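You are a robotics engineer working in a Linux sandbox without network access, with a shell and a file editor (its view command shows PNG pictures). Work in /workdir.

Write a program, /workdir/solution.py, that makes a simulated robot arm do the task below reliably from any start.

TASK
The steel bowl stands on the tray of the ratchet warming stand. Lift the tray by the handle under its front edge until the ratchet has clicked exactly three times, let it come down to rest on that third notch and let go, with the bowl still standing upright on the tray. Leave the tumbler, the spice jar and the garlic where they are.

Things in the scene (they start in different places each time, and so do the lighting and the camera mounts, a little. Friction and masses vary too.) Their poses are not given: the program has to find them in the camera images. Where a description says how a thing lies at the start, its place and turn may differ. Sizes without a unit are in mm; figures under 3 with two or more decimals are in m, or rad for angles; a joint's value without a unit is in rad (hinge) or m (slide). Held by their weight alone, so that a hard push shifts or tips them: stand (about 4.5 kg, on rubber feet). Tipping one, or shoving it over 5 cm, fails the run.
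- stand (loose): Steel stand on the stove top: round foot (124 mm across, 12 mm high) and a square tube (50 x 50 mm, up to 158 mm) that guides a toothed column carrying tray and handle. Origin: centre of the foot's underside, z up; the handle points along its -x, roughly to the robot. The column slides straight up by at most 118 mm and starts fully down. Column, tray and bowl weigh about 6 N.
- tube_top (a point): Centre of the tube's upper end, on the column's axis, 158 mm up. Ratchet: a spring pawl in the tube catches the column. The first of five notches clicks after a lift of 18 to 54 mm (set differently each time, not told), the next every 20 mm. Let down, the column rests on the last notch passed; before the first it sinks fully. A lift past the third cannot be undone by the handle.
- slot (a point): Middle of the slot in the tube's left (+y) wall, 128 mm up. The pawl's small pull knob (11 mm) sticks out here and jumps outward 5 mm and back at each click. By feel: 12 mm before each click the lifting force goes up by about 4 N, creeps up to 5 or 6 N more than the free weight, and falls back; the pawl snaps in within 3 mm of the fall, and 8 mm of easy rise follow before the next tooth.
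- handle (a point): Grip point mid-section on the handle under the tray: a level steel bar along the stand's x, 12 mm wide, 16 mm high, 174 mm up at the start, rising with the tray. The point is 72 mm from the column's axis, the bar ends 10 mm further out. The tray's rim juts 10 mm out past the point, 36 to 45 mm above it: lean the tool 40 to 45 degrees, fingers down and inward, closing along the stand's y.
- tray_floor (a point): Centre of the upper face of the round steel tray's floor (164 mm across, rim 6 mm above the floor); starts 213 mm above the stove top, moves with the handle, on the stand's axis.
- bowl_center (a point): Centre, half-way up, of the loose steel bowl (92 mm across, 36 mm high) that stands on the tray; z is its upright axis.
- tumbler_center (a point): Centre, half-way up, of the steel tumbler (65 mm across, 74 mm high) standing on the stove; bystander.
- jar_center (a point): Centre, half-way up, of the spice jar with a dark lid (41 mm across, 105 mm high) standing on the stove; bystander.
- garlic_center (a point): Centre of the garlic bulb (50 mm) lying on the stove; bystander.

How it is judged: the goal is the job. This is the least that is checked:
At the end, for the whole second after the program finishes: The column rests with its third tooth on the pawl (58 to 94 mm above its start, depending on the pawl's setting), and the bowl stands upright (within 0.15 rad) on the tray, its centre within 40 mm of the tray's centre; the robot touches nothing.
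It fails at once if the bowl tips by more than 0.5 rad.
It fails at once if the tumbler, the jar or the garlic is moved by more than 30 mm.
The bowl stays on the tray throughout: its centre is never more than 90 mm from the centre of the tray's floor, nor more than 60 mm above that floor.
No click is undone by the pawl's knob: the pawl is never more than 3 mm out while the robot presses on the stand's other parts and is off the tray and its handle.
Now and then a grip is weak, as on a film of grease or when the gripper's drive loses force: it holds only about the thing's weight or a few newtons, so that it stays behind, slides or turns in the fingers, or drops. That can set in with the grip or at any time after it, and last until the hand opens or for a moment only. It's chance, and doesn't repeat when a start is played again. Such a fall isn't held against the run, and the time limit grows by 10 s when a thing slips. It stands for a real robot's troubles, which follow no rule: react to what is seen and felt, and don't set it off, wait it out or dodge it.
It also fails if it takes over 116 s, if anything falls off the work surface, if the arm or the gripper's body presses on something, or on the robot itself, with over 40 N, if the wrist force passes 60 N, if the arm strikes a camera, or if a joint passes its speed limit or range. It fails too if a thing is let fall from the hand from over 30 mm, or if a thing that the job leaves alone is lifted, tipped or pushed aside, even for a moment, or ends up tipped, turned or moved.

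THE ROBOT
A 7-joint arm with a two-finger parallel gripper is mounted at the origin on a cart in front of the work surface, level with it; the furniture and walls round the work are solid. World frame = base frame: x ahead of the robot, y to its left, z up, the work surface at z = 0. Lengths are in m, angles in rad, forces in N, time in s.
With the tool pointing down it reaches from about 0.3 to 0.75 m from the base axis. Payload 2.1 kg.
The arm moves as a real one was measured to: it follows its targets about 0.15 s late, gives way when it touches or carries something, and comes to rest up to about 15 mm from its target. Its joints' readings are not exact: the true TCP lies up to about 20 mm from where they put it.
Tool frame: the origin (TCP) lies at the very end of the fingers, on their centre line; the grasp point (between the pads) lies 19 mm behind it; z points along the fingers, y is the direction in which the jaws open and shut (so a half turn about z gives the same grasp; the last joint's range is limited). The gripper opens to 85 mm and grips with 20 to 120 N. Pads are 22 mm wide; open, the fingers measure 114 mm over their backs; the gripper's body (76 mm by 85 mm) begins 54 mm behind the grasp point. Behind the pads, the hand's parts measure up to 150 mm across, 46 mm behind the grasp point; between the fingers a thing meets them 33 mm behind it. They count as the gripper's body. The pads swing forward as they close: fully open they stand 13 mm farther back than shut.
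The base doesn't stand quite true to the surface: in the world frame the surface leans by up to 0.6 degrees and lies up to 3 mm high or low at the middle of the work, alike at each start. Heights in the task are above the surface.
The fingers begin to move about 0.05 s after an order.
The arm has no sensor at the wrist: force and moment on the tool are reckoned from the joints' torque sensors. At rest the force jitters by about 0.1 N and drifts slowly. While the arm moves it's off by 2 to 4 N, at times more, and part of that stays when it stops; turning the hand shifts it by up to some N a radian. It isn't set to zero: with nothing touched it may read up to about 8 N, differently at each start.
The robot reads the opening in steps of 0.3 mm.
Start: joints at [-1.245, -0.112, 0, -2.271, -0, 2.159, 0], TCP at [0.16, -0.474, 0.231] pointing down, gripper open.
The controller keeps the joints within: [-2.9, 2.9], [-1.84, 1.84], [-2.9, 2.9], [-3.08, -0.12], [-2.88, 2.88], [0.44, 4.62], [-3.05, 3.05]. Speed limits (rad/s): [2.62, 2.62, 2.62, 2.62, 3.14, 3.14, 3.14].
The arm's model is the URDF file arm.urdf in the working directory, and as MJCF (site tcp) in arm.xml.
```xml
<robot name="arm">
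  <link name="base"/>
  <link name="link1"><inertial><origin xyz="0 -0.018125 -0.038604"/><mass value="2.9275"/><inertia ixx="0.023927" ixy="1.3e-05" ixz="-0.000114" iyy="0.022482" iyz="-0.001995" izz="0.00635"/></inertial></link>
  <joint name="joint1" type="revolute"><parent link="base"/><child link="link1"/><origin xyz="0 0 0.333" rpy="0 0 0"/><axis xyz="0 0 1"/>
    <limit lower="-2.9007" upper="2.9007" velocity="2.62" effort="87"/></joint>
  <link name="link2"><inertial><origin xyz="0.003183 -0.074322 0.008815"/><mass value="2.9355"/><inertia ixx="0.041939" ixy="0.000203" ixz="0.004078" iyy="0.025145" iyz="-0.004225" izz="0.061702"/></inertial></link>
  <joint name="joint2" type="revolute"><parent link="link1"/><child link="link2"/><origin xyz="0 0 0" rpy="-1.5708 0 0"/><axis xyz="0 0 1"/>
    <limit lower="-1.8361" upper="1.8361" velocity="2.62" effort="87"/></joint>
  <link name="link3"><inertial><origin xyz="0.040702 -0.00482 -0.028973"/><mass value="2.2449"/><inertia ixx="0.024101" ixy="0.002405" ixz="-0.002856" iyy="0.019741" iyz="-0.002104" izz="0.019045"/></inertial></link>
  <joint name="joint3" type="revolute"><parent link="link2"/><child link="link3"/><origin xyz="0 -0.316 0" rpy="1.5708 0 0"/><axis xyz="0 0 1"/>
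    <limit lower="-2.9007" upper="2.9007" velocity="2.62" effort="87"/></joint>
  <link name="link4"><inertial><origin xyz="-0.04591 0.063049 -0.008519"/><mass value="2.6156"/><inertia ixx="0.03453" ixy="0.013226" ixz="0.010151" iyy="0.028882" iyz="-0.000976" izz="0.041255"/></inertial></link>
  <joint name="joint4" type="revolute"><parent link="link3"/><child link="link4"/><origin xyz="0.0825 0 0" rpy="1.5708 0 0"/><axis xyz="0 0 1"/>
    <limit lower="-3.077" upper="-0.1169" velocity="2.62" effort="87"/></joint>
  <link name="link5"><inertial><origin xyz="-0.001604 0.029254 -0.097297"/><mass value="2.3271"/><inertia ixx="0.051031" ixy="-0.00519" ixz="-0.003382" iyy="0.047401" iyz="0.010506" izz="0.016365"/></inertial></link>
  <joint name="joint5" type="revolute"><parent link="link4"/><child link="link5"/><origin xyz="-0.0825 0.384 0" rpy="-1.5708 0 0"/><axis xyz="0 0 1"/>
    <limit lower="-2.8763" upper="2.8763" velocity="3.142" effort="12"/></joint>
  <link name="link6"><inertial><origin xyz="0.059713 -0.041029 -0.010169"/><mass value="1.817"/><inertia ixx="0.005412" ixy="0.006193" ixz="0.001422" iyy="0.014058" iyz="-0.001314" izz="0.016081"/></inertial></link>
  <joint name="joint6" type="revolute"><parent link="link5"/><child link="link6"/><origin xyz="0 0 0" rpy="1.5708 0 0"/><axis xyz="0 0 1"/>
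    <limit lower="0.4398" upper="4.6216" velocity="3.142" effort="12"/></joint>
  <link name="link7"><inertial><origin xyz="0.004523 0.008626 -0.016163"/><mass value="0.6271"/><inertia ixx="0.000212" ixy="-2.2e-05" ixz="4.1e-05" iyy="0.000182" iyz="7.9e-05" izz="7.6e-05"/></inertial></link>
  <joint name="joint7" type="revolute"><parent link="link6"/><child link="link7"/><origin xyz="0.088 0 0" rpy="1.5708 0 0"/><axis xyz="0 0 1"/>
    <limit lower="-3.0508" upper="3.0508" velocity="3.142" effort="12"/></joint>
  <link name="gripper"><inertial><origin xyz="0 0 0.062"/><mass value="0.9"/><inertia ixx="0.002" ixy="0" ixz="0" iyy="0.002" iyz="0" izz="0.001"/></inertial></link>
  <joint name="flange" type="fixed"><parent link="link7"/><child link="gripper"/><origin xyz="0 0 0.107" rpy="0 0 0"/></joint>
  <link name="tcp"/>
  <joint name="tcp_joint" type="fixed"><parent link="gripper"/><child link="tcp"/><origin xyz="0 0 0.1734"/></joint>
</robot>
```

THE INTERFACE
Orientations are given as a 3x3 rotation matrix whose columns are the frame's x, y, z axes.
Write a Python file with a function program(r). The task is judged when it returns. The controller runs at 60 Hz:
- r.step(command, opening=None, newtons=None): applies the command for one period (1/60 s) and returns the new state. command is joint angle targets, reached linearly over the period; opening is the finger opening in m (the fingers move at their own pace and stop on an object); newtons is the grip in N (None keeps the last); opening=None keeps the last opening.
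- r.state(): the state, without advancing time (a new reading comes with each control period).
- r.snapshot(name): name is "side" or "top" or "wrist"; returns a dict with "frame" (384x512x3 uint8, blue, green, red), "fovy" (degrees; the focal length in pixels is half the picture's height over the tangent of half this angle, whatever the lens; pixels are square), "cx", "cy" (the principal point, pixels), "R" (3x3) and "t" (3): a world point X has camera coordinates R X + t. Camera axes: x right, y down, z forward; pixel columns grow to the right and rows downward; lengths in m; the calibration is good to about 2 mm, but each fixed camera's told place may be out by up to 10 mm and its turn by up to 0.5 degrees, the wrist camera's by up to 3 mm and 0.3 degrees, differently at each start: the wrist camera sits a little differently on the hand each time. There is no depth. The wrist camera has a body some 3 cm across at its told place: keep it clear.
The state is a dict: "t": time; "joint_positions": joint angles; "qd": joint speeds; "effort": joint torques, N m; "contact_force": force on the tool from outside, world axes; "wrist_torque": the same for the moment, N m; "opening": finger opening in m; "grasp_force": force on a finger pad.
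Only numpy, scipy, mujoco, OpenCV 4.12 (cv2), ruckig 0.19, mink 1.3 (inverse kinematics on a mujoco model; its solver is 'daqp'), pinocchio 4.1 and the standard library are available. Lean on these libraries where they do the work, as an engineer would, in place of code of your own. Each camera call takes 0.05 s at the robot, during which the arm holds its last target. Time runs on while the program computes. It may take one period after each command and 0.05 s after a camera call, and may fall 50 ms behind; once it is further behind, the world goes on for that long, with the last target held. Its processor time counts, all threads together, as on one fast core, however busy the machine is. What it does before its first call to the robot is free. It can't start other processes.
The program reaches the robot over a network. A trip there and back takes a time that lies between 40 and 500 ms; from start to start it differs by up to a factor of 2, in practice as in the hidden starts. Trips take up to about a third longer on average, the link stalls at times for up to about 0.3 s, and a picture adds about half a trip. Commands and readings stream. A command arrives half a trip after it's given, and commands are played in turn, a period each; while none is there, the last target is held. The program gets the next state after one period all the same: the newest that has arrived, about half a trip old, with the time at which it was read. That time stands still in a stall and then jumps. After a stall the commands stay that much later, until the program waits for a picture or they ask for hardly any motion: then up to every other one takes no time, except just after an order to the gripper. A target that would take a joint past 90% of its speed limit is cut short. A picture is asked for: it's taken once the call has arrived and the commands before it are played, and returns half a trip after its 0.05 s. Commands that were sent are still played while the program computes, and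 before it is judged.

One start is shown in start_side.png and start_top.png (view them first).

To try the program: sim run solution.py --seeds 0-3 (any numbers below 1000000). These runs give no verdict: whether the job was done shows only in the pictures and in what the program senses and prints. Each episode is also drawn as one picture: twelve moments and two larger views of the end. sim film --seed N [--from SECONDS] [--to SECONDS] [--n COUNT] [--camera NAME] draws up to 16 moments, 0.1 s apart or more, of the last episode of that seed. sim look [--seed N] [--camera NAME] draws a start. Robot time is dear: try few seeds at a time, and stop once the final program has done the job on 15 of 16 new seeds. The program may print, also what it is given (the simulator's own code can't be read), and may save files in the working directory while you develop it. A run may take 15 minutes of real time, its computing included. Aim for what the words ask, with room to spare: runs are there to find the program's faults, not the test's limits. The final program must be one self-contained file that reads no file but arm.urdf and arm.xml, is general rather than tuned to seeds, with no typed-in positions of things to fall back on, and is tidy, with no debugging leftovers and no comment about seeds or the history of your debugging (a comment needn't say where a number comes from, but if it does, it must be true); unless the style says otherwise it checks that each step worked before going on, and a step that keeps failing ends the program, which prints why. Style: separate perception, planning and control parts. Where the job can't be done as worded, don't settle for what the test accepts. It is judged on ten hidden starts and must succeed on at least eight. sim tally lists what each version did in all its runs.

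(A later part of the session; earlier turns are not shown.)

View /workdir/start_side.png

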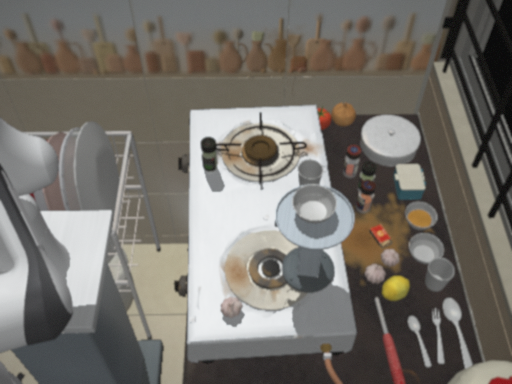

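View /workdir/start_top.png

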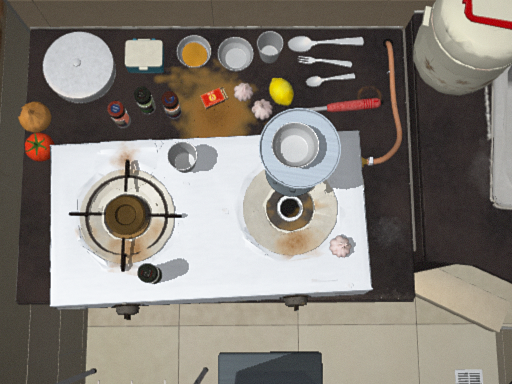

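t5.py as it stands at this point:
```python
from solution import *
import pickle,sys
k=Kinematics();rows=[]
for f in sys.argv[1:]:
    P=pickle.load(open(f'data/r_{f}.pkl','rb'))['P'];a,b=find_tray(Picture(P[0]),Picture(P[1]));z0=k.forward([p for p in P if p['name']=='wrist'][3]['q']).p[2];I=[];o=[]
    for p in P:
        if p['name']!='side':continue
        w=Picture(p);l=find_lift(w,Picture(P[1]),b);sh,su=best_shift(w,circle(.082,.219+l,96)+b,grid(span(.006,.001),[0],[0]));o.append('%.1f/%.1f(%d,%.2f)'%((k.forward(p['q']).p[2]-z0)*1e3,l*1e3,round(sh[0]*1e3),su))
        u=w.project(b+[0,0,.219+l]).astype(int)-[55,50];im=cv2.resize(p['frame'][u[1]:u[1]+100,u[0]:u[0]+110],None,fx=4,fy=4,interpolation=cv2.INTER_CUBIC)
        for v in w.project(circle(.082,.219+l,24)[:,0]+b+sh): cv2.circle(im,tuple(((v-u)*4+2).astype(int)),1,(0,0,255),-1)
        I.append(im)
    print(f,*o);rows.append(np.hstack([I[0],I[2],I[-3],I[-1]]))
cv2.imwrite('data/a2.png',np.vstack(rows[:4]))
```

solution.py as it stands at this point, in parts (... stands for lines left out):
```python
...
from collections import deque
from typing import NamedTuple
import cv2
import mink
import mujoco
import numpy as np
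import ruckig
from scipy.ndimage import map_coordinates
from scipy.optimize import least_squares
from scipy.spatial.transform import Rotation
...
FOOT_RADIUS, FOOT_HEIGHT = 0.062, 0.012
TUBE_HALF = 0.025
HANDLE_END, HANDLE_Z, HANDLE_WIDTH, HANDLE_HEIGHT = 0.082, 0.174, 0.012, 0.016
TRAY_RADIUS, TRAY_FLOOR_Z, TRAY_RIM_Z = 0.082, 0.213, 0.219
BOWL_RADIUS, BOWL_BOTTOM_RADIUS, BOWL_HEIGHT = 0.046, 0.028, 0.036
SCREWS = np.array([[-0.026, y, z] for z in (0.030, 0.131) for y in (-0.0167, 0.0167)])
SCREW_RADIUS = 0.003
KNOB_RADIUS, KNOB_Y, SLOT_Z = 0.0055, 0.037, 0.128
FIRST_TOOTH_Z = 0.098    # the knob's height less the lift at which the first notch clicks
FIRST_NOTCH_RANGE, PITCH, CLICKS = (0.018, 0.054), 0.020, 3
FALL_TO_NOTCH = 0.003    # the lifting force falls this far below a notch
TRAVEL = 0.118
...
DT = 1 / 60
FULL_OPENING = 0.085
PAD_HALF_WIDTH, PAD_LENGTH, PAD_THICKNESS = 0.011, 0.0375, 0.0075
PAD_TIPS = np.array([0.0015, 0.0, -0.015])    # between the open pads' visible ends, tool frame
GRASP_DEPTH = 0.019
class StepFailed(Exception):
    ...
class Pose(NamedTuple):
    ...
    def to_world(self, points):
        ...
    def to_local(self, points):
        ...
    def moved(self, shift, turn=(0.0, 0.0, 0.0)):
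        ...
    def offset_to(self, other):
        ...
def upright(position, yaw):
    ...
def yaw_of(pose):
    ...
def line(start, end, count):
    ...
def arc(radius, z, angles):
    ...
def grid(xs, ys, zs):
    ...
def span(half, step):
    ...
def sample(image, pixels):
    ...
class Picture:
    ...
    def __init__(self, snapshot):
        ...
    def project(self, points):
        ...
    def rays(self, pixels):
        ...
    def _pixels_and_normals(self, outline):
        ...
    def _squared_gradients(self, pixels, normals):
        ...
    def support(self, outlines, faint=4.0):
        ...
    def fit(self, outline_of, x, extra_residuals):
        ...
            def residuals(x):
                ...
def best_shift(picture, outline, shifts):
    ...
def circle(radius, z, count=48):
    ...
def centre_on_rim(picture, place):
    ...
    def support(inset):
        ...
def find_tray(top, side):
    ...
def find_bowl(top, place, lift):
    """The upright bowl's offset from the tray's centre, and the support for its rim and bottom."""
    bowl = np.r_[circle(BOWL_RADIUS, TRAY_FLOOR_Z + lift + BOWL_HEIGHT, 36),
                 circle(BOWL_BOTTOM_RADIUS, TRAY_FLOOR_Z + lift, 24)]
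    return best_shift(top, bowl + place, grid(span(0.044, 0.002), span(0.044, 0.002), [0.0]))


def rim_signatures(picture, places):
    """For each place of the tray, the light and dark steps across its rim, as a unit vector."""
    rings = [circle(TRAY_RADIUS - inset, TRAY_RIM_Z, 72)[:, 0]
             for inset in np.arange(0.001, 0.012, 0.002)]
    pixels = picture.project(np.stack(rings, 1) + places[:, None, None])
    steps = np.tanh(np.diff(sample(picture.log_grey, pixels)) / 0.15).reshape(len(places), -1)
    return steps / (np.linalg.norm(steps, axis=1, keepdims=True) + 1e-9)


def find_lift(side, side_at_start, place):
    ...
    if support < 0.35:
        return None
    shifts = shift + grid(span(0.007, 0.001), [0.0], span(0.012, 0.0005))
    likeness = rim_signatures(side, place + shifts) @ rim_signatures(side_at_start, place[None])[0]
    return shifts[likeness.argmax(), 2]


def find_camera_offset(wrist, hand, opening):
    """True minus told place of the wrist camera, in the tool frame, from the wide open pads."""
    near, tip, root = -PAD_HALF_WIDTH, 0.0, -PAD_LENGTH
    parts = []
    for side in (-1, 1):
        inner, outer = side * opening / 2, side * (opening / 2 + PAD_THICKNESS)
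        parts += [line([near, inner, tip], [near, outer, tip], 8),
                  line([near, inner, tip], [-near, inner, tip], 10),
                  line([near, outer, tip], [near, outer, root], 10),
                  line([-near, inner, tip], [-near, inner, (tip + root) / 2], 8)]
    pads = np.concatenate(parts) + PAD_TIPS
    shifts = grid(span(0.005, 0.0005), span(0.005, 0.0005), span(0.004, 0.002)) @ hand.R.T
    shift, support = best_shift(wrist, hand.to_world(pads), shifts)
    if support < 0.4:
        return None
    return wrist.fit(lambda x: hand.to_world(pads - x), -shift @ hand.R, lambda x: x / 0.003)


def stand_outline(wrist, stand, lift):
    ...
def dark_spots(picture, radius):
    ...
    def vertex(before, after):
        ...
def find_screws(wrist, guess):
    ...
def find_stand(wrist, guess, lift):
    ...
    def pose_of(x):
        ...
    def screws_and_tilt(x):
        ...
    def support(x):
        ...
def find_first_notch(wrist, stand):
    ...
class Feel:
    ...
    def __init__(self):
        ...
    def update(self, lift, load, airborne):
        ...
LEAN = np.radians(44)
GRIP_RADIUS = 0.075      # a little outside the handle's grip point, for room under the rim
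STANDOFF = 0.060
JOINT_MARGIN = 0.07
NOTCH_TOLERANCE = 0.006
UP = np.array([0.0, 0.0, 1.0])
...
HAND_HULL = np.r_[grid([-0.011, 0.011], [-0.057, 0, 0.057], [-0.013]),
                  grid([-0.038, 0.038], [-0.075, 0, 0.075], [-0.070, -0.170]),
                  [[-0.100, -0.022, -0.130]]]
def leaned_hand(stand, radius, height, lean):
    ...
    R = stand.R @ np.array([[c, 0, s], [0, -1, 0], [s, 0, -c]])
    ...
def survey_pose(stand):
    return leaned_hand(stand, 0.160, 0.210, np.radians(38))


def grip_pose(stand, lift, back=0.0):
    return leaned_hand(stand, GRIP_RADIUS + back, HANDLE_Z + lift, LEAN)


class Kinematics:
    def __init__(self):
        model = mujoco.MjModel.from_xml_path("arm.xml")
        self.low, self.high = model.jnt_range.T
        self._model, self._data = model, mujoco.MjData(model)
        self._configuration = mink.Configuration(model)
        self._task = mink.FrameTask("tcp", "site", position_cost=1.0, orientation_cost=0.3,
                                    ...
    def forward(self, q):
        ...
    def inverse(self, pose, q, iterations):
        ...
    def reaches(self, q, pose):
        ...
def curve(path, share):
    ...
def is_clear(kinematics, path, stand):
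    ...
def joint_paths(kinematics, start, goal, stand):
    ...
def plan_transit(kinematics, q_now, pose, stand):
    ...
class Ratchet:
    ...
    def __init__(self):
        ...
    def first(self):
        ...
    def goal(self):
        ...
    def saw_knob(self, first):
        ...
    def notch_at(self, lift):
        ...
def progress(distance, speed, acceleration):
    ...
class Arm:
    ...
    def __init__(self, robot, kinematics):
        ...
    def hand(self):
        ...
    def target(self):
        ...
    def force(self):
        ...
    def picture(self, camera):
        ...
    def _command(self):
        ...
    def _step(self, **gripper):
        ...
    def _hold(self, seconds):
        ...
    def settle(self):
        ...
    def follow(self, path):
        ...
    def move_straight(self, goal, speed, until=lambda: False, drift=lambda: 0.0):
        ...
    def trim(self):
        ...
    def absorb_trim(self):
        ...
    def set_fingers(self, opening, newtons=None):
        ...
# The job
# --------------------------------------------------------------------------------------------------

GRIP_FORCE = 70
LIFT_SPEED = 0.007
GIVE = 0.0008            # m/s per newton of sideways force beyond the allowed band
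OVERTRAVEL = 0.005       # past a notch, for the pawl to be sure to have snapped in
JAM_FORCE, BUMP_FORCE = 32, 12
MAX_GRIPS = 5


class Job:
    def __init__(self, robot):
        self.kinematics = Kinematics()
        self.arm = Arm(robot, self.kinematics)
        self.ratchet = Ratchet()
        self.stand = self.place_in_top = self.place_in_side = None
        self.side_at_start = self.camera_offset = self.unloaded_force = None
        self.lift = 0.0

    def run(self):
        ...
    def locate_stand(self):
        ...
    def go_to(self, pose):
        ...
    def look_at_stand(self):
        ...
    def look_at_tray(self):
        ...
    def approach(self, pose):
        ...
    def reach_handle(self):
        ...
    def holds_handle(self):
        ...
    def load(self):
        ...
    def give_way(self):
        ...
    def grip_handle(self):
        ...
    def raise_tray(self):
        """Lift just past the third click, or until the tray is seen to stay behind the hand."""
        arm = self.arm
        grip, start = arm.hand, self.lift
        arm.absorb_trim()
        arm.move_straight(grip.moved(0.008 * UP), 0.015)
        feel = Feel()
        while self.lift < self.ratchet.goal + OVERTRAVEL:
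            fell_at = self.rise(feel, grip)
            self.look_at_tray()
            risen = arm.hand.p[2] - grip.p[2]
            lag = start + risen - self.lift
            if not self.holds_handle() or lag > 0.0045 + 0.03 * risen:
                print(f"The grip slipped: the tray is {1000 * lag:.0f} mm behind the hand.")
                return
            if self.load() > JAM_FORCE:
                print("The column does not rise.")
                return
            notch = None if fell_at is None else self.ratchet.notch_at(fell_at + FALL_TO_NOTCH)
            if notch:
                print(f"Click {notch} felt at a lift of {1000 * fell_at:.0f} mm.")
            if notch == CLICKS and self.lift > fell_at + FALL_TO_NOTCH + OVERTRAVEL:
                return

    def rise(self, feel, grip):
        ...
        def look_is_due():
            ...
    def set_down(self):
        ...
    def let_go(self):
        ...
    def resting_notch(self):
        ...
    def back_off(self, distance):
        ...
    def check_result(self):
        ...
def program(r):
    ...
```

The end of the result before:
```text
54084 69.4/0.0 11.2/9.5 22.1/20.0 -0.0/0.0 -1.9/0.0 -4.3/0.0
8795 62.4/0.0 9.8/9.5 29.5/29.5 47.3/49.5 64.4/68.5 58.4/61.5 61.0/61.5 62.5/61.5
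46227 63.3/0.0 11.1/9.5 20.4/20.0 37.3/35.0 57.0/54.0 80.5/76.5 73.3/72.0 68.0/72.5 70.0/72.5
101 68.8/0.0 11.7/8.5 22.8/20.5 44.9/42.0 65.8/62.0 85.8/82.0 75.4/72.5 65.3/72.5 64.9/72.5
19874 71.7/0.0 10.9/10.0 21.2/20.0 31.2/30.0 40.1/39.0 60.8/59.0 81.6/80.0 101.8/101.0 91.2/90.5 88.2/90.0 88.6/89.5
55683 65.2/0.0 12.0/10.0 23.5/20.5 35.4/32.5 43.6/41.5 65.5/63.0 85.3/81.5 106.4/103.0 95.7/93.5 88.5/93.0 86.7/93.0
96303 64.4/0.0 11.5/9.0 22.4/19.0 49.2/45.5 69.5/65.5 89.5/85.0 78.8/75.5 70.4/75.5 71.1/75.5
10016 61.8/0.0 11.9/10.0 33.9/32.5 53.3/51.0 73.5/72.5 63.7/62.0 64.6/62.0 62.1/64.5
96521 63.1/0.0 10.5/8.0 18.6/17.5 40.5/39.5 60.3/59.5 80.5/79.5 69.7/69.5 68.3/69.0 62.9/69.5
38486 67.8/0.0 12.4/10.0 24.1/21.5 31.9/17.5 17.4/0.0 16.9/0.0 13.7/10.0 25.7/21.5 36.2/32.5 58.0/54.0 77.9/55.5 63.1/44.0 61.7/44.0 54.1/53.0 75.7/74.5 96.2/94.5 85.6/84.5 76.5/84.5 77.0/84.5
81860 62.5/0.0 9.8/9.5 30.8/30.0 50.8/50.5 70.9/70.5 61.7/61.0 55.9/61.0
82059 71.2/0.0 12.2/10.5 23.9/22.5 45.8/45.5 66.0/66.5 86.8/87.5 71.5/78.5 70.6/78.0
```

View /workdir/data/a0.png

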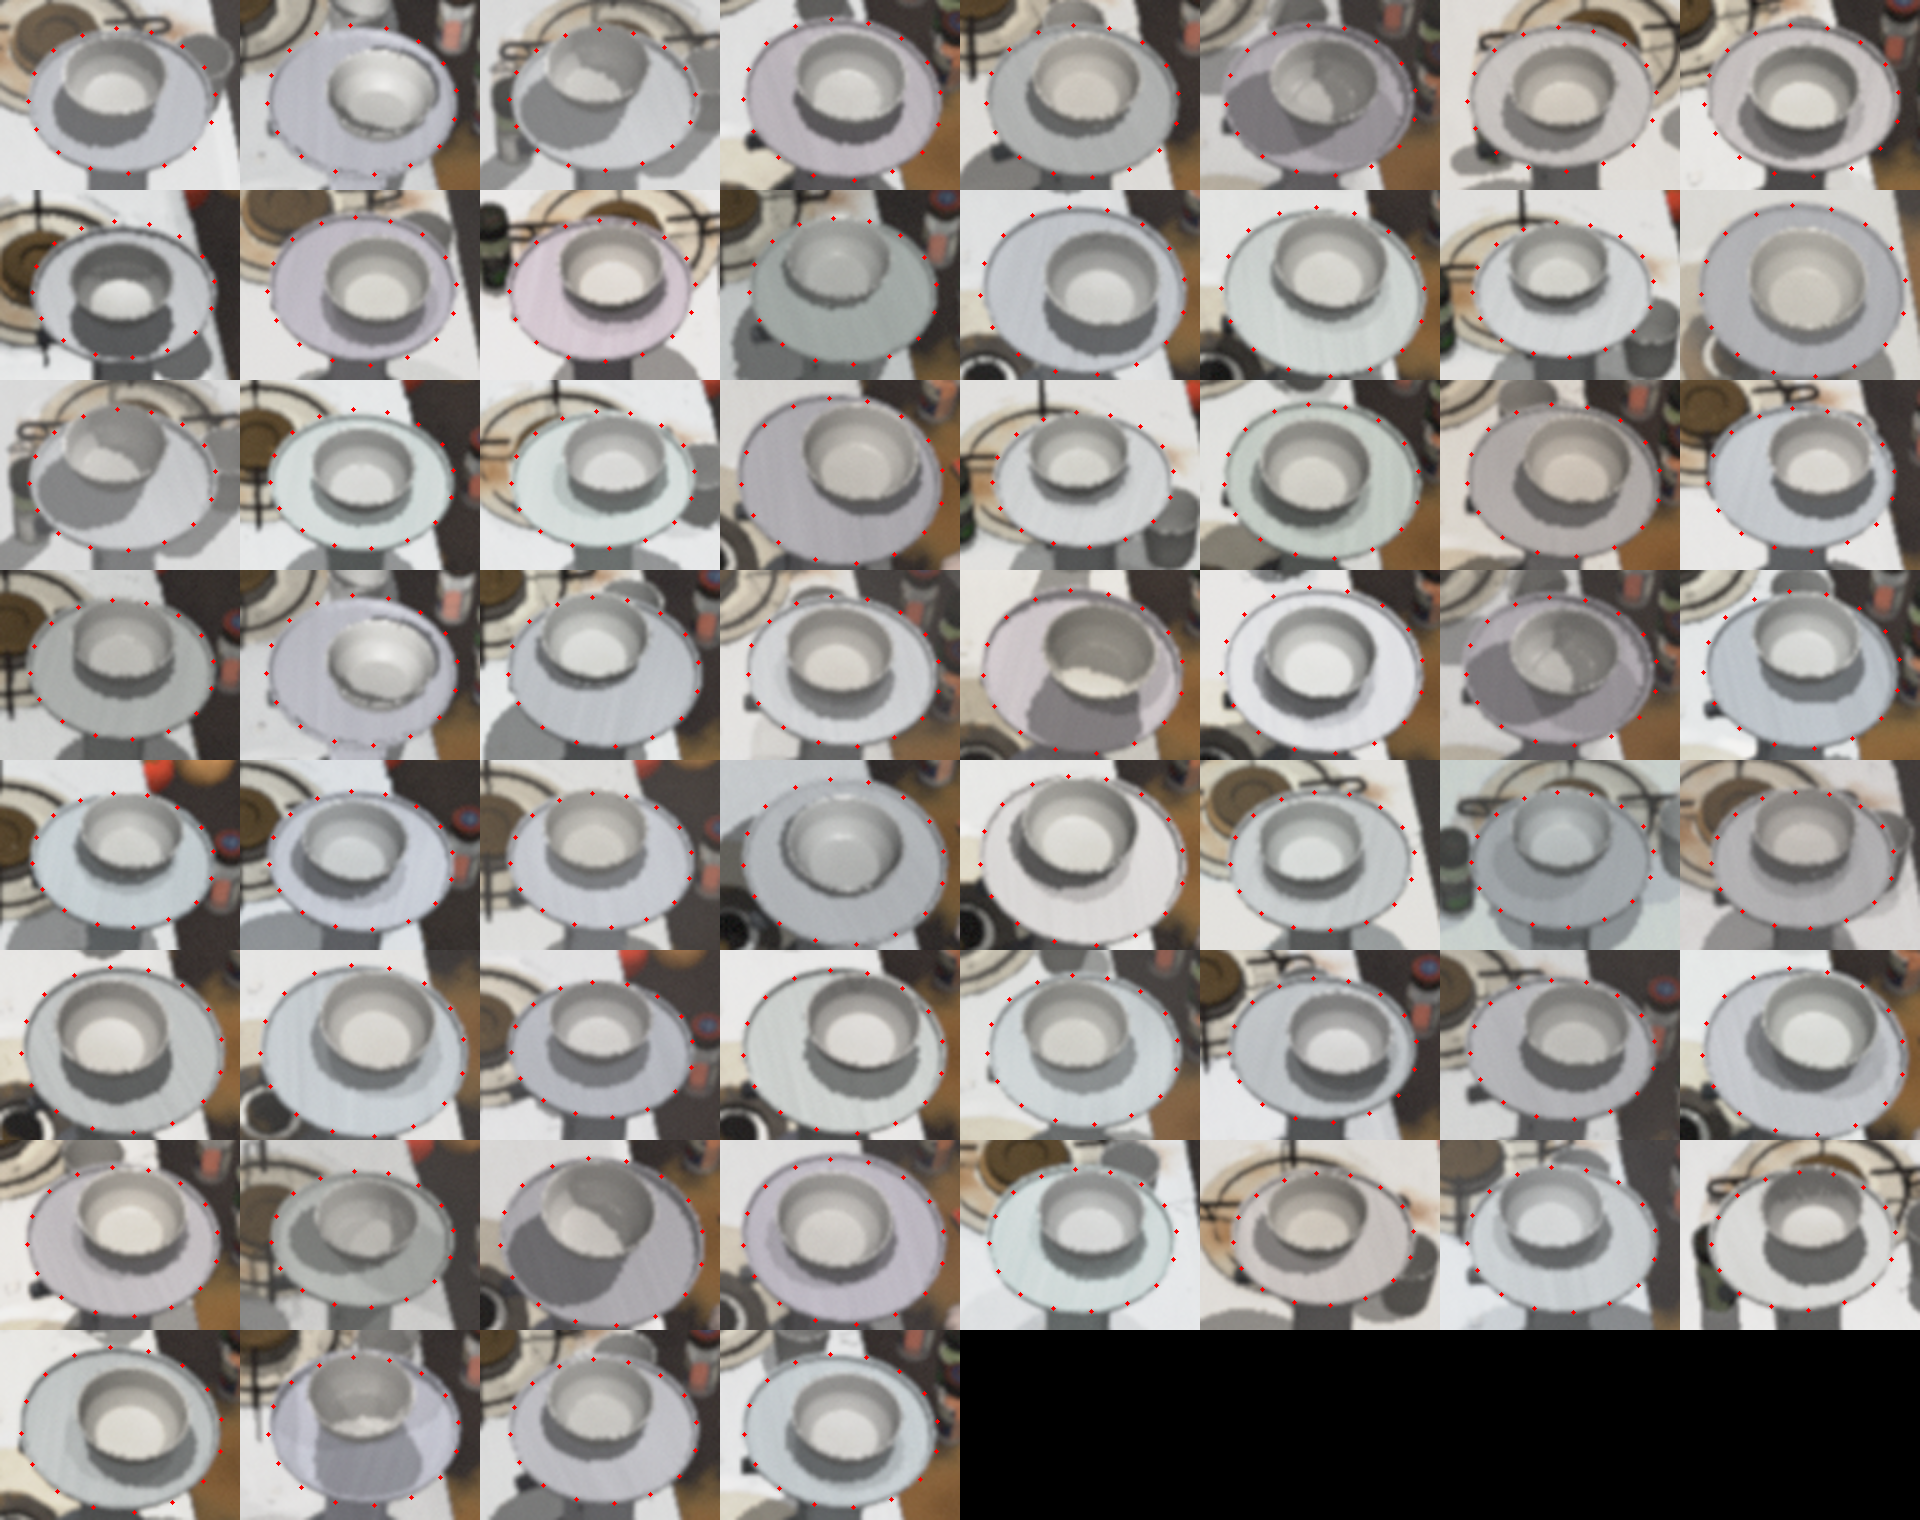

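```bash
cd /workdir; cat > t10.py <<'E'
import pickle,numpy as np
src=open('solution.py').read()
D=[pickle.load(open(f'data/r_{f}.pkl','rb'))['P'] for f in "54084 8795 46227 101 19874 55683 96303 10016 96521 38486 81860 82059".split()]
B=None
for a,b in((.001,.012),(.002,.03),(.002,.06)):
    g={};exec(src.replace("np.arange(0.001, 0.012, 0.002)",f"np.arange({a}, {b}, 0.002)"),g);Pi=g['Picture'];E=[];F=[]
    B=B or [g['find_tray'](Pi(P[0]),Pi(P[1]))[1] for P in D]
    for P,pl in zip(D,B):
        w0=Pi(P[1]);W=[Pi(p) for p in P[2:] if p['name']=='side'][::-2]
        L=np.array([[g['find_lift'](w,w0,pl+[x,y,0]) for w in W] for x,y in((0,0),(.005,0),(-.005,0),(0,.004),(0,-.004))],float)
        E.append(abs(L-L[0]).max());F.append(L[0,0])
    print(a,b,(np.array(E)*1e3).round(1),(np.array(F)*1e3).round(1))
E
python3 t10.py
```

```text
0.001 0.012 [0.5 2.  0.5 1.5 4.5 2.  1.5 3.5 1.  1.5 0.5 1. ] [ 0.  61.5 72.5 72.5 89.5 93.  75.5 64.5 69.5 84.5 61.  78. ]
0.002 0.03 [0.5 1.  1.  1.5 2.5 1.  1.  2.  1.  1.5 0.5 1. ] [-0.5 61.5 72.5 73.5 90.  93.5 76.  65.5 69.5 85.  61.5 79. ]
0.002 0.06 [0.5 0.5 1.  1.5 1.  0.5 0.5 1.5 0.5 0.5 0.5 0.5] [-0.5 61.5 73.  73.5 91.  94.5 76.5 65.5 70.5 85.5 62.  80. ]
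```

```bash
cd /workdir; python3 - <<'E'
s=open('solution.py').read()
def rep(a,b):
    global s
    assert s.count(a)==1,a
    s=s.replace(a,b)
def between(a,b,new):
    global s
    i=s.index(a);j=s.index(b,i);s=s[:i]+new+s[j:]
between("def rim_signatures","def find_camera_offset",'''def tray_signatures(picture, places, spokes):
    """For each place of the tray, the light and dark steps from its rim inward, as a unit vector."""
    rings = [circle(TRAY_RADIUS - inset, TRAY_RIM_Z, spokes)[:, 0]
             for inset in np.arange(0.002, 0.05, 0.002)]
    pixels = picture.project(np.stack(rings, 1) + places[:, None, None])
    steps = np.tanh(np.diff(sample(picture.log_grey, pixels)) / 0.15).reshape(len(places), -1)
    return steps / (np.linalg.norm(steps, axis=1, keepdims=True) + 1e-9)


def find_lift(side, side_at_start, place):
    """How far the tray has risen: where the side camera shows it as it looked at the start."""
    def match(shifts, spokes):
        template = tray_signatures(side_at_start, place[None], spokes)[0]
        likeness = tray_signatures(side, place + shifts, spokes) @ template
        return shifts[likeness.argmax()], likeness.max()

    shift, _ = match(grid(span(0.012, 0.002), [0.0], np.arange(0.0, TRAVEL + 0.003, 0.003)), 30)
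    shift, likeness = match(shift + grid(span(0.002, 0.001), [0.0], span(0.004, 0.0005)), 72)
    return shift[2] if likeness > 0.35 else None


''')
rep('"""For each place of the tray, the light and dark steps from its rim inward, as a unit vector."""','"""For each place of the tray, the brightness steps from its rim inward, as a unit vector."""')
rep("lag > 0.0045 + 0.03 * risen","lag > SLIP")
rep("JAM_FORCE, BUMP","SLIP = 0.008             # the tray is this far behind the hand when the grip has slipped\nJAM_FORCE, BUMP")
rep("""        feel = Feel()
        while self.lift < self.ratchet.goal + OVERTRAVEL:""","""        feel, hand_lift = Feel(), start
        # Too little lift can be made up and too much cannot, so the higher reading decides.
        while max(self.lift, hand_lift) < self.ratchet.goal + OVERTRAVEL:""")
rep("""            risen = arm.hand.p[2] - grip.p[2]
            lag = start + risen - self.lift
""","""            hand_lift = start + arm.hand.p[2] - grip.p[2]
            lag = hand_lift - self.lift
""")
rep("MAX_GRIPS = 5","MAX_GRIPS = 4")
open('solution.py','w').write(s)
E
awk 'length>100' solution.py; cat > t10.py <<'E'
import pickle,numpy as np,time
g={};exec(open('solution.py').read().replace("return shift[2] if likeness > 0.35 else None","return shift,likeness"),g);Pi=g['Picture'];k=g['Kinematics']()
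for f in "54084 8795 46227 101 19874 55683 96303 10016 96521 38486 88938 81860 82059".split():
    P=pickle.load(open(f'data/r_{f}.pkl','rb'))['P'];w0=Pi(P[1]);b=g['find_tray'](Pi(P[0]),w0)[1];z0=k.forward([p for p in P if p['name']=='wrist'][3]['q']).p[2];o=[];m=1
    for p in P[2:]:
        if p['name']=='side': t=time.time();s,l=g['find_lift'](Pi(p),w0,b);t=time.time()-t;m=min(m,l);o.append('%.0f/%.1f(%d)'%((k.forward(p['q']).p[2]-z0)*1e3,s[2]*1e3,round(s[0]*1e3)))
    print(f,'%.2f %.3f'%(m,t),*o)
E
python3 t10.py
```

```text
54084 0.95 0.044 11/9.5(0) 22/20.5(0) -0/0.0(0) -2/0.0(0) -4/0.0(0)
8795 0.90 0.043 10/10.0(0) 30/29.5(0) 47/50.5(-1) 64/68.5(0) 58/61.5(1) 61/62.0(-1) 62/62.0(-1)
46227 0.88 0.045 11/9.5(0) 20/20.0(0) 37/35.5(1) 57/54.5(1) 81/77.5(2) 73/72.5(0) 68/73.0(-1) 70/73.0(-1)
101 0.79 0.045 12/9.5(0) 23/21.0(0) 45/43.0(0) 66/63.5(-1) 86/82.5(-1) 75/74.0(-2) 65/73.5(-1) 65/73.5(-1)
19874 0.77 0.046 11/9.5(0) 21/20.0(0) 31/29.5(0) 40/39.0(0) 61/59.0(0) 82/80.5(0) 102/101.5(0) 91/91.0(0) 88/90.5(0) 89/90.5(0)
55683 0.82 0.044 12/10.0(0) 23/21.0(0) 35/32.5(0) 44/42.0(0) 66/64.0(-1) 85/83.5(-1) 106/104.5(-1) 96/94.5(-1) 88/94.5(-1) 87/94.5(-1)
96303 0.92 0.047 12/9.0(1) 22/19.5(1) 49/46.0(0) 70/66.0(-1) 90/86.0(-1) 79/76.5(-2) 70/76.5(-1) 71/76.5(-1)
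10016 0.81 0.046 12/10.5(0) 34/34.0(0) 53/54.0(-1) 74/74.5(-1) 64/64.5(0) 65/65.0(-1) 62/65.0(-1)
96521 0.91 0.045 11/8.5(0) 19/18.0(0) 41/40.0(0) 60/60.0(0) 81/80.0(-1) 70/70.0(0) 68/70.0(-1) 63/70.0(-1)
38486 0.87 0.044 12/10.0(0) 24/21.0(1) 32/17.5(0) 17/0.0(0) 17/-0.5(0) 14/10.0(0) 26/21.5(0) 36/33.0(0) 58/54.0(0) 78/55.0(2) 63/44.5(-1) 62/44.5(-1) 54/53.5(-1) 76/74.5(-1) 96/95.0(-2) 86/85.0(-2) 77/85.0(-2) 77/85.0(-2)
88938 0.89 0.042 8/7.0(0) 29/28.0(0) 50/27.5(1) 37/19.0(-1) 37/19.0(-1) 29/27.5(0) 51/48.5(-1) 72/68.5(-1) 61/59.5(-2) 55/59.0(-1) 53/59.0(-1)
81860 0.84 0.046 10/9.5(0) 31/31.0(0) 51/51.5(-2) 71/72.0(-2) 62/61.5(-2) 56/61.5(-2)
82059 0.88 0.045 12/10.5(0) 24/22.0(-1) 46/46.0(-1) 66/67.0(-1) 87/88.0(-2) 71/79.5(-1) 71/79.5(-1)
```

```bash
cd /workdir; sim run solution.py --seeds 2003,3000-3006 | grep -v drawn
```

```text
seed 2003: ran (53.96 s, 2.19 s of it while the program computed)
  peaks (forces smoothed over 0.04 s; joint_speed as a share of its limit): {'wrist_N': 19.45, 'joint_speed': 0.43}
  printed:
    Click 1 felt at a lift of 51 mm.
    Click 2 felt at a lift of 72 mm.
    Click 3 felt at a lift of 94 mm.
    Done: the tray rests on notch 3, 93 mm up, with the bowl 20 mm from its centre.
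seed 3000: ran (48.0 s, 2.35 s of it while the program computed)
  peaks (forces smoothed over 0.04 s; joint_speed as a share of its limit): {'wrist_N': 19.07, 'joint_speed': 0.47}
  printed:
    Click 1 felt at a lift of 44 mm.
    Click 2 felt at a lift of 66 mm.
    Click 3 felt at a lift of 86 mm.
    Done: the tray rests on notch 3, 88 mm up, with the bowl 13 mm from its centre.
seed 3001: ran (45.53 s, 2.38 s of it while the program computed)
  peaks (forces smoothed over 0.04 s; joint_speed as a share of its limit): {'wrist_N': 18.72, 'joint_speed': 0.47}
  printed:
    Click 1 felt at a lift of 28 mm.
    Click 2 felt at a lift of 47 mm.
    Click 3 felt at a lift of 68 mm.
    Done: the tray rests on notch 3, 70 mm up, with the bowl 6 mm from its centre.
seed 3002: ran (46.0 s, 2.33 s of it while the program computed)
  peaks (forces smoothed over 0.04 s; joint_speed as a share of its limit): {'wrist_N': 19.31, 'joint_speed': 0.47}
  printed:
    Click 1 felt at a lift of 29 mm.
    Click 2 felt at a lift of 51 mm.
    Click 3 felt at a lift of 71 mm.
    Done: the tray rests on notch 3, 73 mm up, with the bowl 10 mm from its centre.
seed 3003: ran (52.38 s, 2.29 s of it while the program computed)
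  peaks (forces smoothed over 0.04 s; joint_speed as a share of its limit): {'wrist_N': 19.2, 'joint_speed': 0.38}
  printed:
    Click 1 felt at a lift of 33 mm.
    Click 2 felt at a lift of 55 mm.
    Click 3 felt at a lift of 76 mm.
    Done: the tray rests on notch 3, 78 mm up, with the bowl 13 mm from its centre.
seed 3004: ran (45.36 s, 2.23 s of it while the program computed)
  peaks (forces smoothed over 0.04 s; joint_speed as a share of its limit): {'wrist_N': 19.76, 'joint_speed': 0.47}
  printed:
    Click 1 felt at a lift of 29 mm.
    Click 2 felt at a lift of 49 mm.
    Click 3 felt at a lift of 69 mm.
    Done: the tray rests on notch 3, 74 mm up, with the bowl 9 mm from its centre.
seed 3005: ran (51.81 s, 2.23 s of it while the program computed)
  peaks (forces smoothed over 0.04 s; joint_speed as a share of its limit): {'wrist_N': 18.93, 'joint_speed': 0.38}
  printed:
    Click 1 felt at a lift of 23 mm.
    Click 2 felt at a lift of 45 mm.
    Click 3 felt at a lift of 64 mm.
    Done: the tray rests on notch 3, 66 mm up, with the bowl 14 mm from its centre.
seed 3006: ran (44.58 s, 2.29 s of it while the program computed)
  peaks (forces smoothed over 0.04 s; joint_speed as a share of its limit): {'wrist_N': 19.43, 'joint_speed': 0.47}
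  printed:
    Click 1 felt at a lift of 18 mm.
    Click 2 felt at a lift of 39 mm.
    Click 3 felt at a lift of 59 mm.
    Done: the tray rests on notch 3, 62 mm up, with the bowl 15 mm from its centre.
8 run
```

```bash
cd /workdir; sim run solution.py --seeds 3007-3015 | grep -v drawn; python3 -c "
import cv2,numpy as np,glob
I=[cv2.resize(cv2.imread(glob.glob(f'pics/film_*_{s}.png')[0])[675:],None,fx=.55,fy=.55) for s in range(3000,3016)];I+=[I[0]*0]*2
cv2.imwrite('data/a1.png',np.vstack([np.hstack(I[i:i+3]) for i in range(0,18,3)]))"
```

View /workdir/data/a1.png

```text
seed 3007: ran (47.36 s, 2.39 s of it while the program computed)
  peaks (forces smoothed over 0.04 s; joint_speed as a share of its limit): {'wrist_N': 18.83, 'joint_speed': 0.45}
  printed:
    Click 1 felt at a lift of 47 mm.
    Click 2 felt at a lift of 69 mm.
    Click 3 felt at a lift of 88 mm.
    Done: the tray rests on notch 3, 91 mm up, with the bowl 9 mm from its centre.
seed 3008: ran (37.8 s, 2.27 s of it while the program computed)
  peaks (forces smoothed over 0.04 s; joint_speed as a share of its limit): {'wrist_N': 18.72, 'joint_speed': 0.47}
  printed:
    Click 1 felt at a lift of 17 mm.
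    Click 2 felt at a lift of 34 mm.
    Click 3 felt at a lift of 55 mm.
    Done: the tray rests on notch 3, 59 mm up, with the bowl 10 mm from its centre.
seed 3009: ran (53.87 s, 2.18 s of it while the program computed)
  peaks (forces smoothed over 0.04 s; joint_speed as a share of its limit): {'wrist_N': 18.89, 'joint_speed': 0.38}
  printed:
    Click 1 felt at a lift of 49 mm.
    Click 2 felt at a lift of 69 mm.
    Click 3 felt at a lift of 93 mm.
    Done: the tray rests on notch 3, 92 mm up, with the bowl 8 mm from its centre.
seed 3010: ran (49.08 s, 2.26 s of it while the program computed)
  peaks (forces smoothed over 0.04 s; joint_speed as a share of its limit): {'wrist_N': 18.96, 'joint_speed': 0.46}
  printed:
    Click 1 felt at a lift of 34 mm.
    Click 2 felt at a lift of 56 mm.
    Click 3 felt at a lift of 77 mm.
    Done: the tray rests on notch 3, 79 mm up, with the bowl 7 mm from its centre.
seed 3011: ran (48.39 s, 2.27 s of it while the program computed)
  peaks (forces smoothed over 0.04 s; joint_speed as a share of its limit): {'wrist_N': 19.0, 'joint_speed': 0.47}
  printed:
    Click 1 felt at a lift of 40 mm.
    Click 2 felt at a lift of 61 mm.
    Click 3 felt at a lift of 81 mm.
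    Done: the tray rests on notch 3, 82 mm up, with the bowl 18 mm from its centre.
seed 3012: ran (41.3 s, 2.25 s of it while the program computed)
  peaks (forces smoothed over 0.04 s; joint_speed as a share of its limit): {'wrist_N': 19.56, 'joint_speed': 0.44}
  printed:
    Click 1 felt at a lift of 18 mm.
    Click 2 felt at a lift of 36 mm.
    Click 3 felt at a lift of 57 mm.
    Done: the tray rests on notch 3, 60 mm up, with the bowl 6 mm from its centre.
seed 3013: ran (40.43 s, 2.31 s of it while the program computed)
  peaks (forces smoothed over 0.04 s; joint_speed as a share of its limit): {'wrist_N': 20.07, 'joint_speed': 0.46}
  printed:
    Click 1 felt at a lift of 20 mm.
    Click 2 felt at a lift of 41 mm.
    Click 3 felt at a lift of 59 mm.
    Done: the tray rests on notch 3, 65 mm up, with the bowl 4 mm from its centre.
seed 3014: ran (45.5 s, 2.21 s of it while the program computed)
  peaks (forces smoothed over 0.04 s; joint_speed as a share of its limit): {'wrist_N': 19.45, 'joint_speed': 0.46}
  printed:
    Click 1 felt at a lift of 32 mm.
    Click 2 felt at a lift of 54 mm.
    Click 3 felt at a lift of 74 mm.
    Done: the tray rests on notch 3, 76 mm up, with the bowl 13 mm from its centre.
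seed 3015: ran (54.67 s, 2.2 s of it while the program computed)
  peaks (forces smoothed over 0.04 s; joint_speed as a share of its limit): {'wrist_N': 18.92, 'joint_speed': 0.47}
  printed:
    Click 1 felt at a lift of 43 mm.
    Click 2 felt at a lift of 64 mm.
    Click 3 felt at a lift of 84 mm.
    Done: the tray rests on notch 3, 87 mm up, with the bowl 7 mm from its centre.
9 run
```

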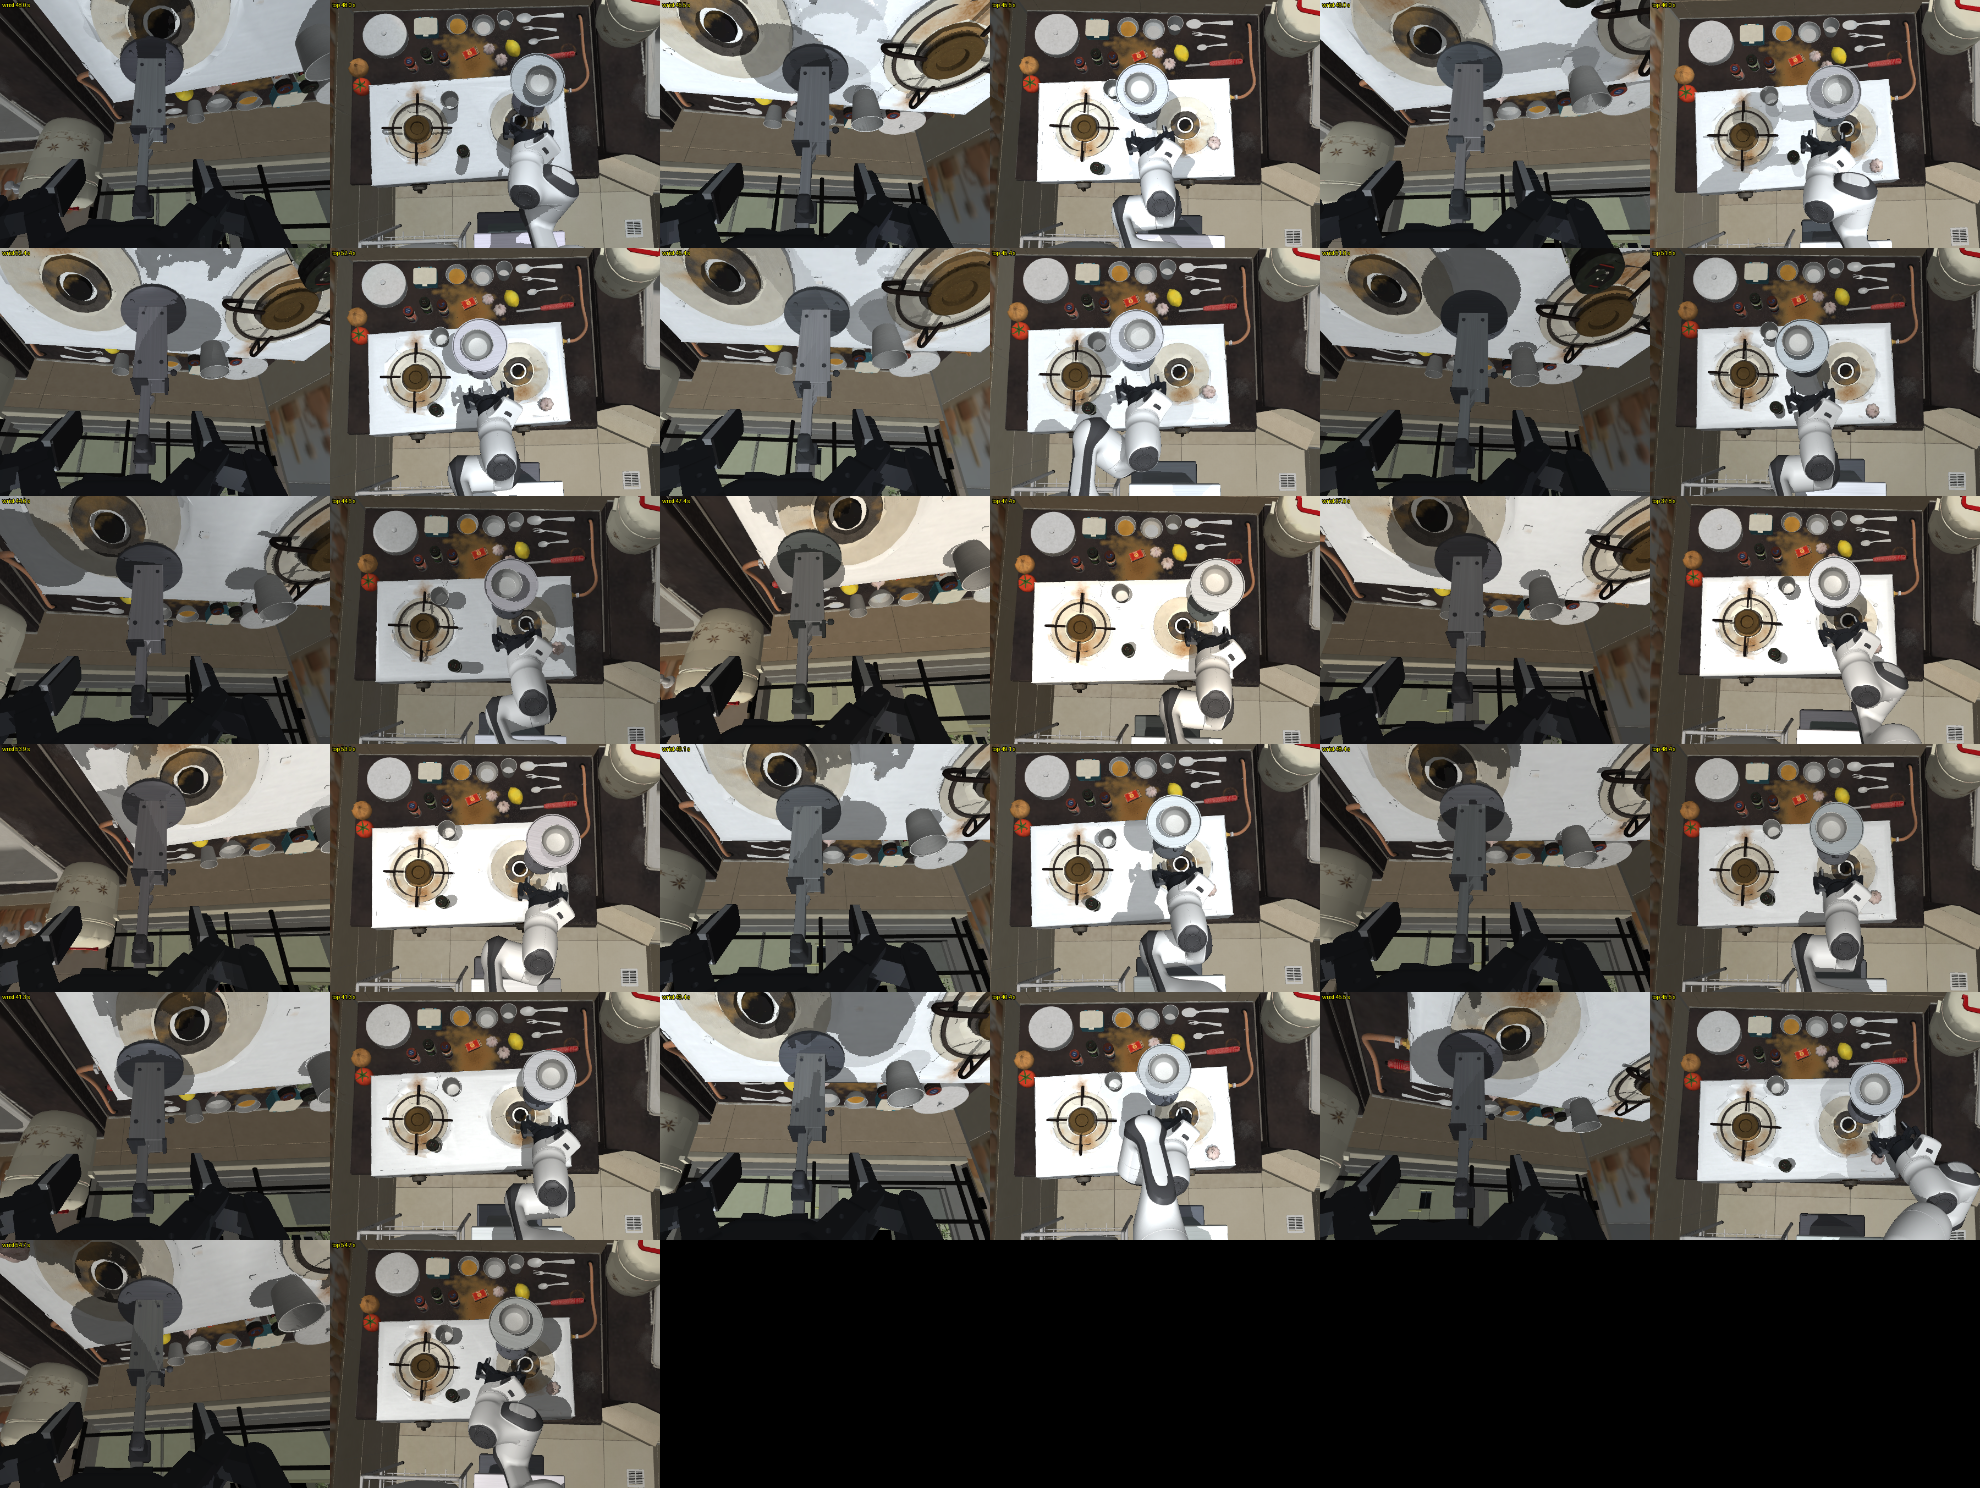

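```bash
cd /workdir; sim tally solution.py | tail -15; grep -n -i -E "seed|debug|pickle|open\(|imwrite" solution.py; for n in $(grep -oE "\b[A-Z][A-Z_]{2,}\b" solution.py | sort -u); do [ $(grep -cw $n solution.py) -lt 2 ] && echo unused $n; done; wc -l solution.py; mkdir -p dev && mv cal.py dev.py inj.py lib.py p[123l].py probe.py t[0-9]*.py v.py wrap.py data dev/; ls
```

```text
versions 1-2: 12 runs
version 3, dev.py: 3 runs, on seeds 0-1,5; peak wrist force 18 N, highest fall 0 mm, largest shift of a thing to be left alone 0 mm
version 4, dev.py: 4 runs, on seeds 2-5; peak wrist force 2 N, highest fall 0 mm, largest shift of a thing to be left alone 0 mm
version 5, dev.py: 4 runs, on seeds 2-5; peak wrist force 22 N, highest fall 0 mm, largest shift of a thing to be left alone 0 mm
version 6, dev.py: 1 runs, on seeds 1; peak wrist force 19 N, highest fall 1 mm, largest shift of a thing to be left alone 0 mm
version 7, dev.py: 1 runs, on seeds 0; peak wrist force 19 N, highest fall 1 mm, largest shift of a thing to be left alone 0 mm
version 8, dev.py: 1 runs, on seeds 1; peak wrist force 19 N, highest fall 2 mm, largest shift of a thing to be left alone 0 mm
version 9, dev.py: 4 runs, on seeds 11,15,20,25; peak wrist force 21 N, highest fall 0 mm, largest shift of a thing to be left alone 0 mm
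version 10, dev.py: 5 runs, on seeds 25,100-102,1004; peak wrist force 20 N, highest fall 0 mm, largest shift of a thing to be left alone 0 mm
version 11, solution.py: 8 runs, on seeds 1000-1007; peak wrist force 20 N, highest fall 0 mm, largest shift of a thing to be left alone 0 mm
version 12, solution.py: 8 runs, on seeds 2000-2007; peak wrist force 19 N, highest fall 0 mm, largest shift of a thing to be left alone 0 mm
version 13, dev.py: 1 runs, on seeds 2003; peak wrist force 8 N, highest fall 0 mm, largest shift of a thing to be left alone 0 mm
version 14, solution.py as it stands: 17 runs, on seeds 2003,3000-3015; peak wrist force 20 N, highest fall 0 mm, largest shift of a thing to be left alone 0 mm
858 solution.py
arm.urdf
arm.xml
dev
pics
solution.py
start_side.png
start_top.png
```

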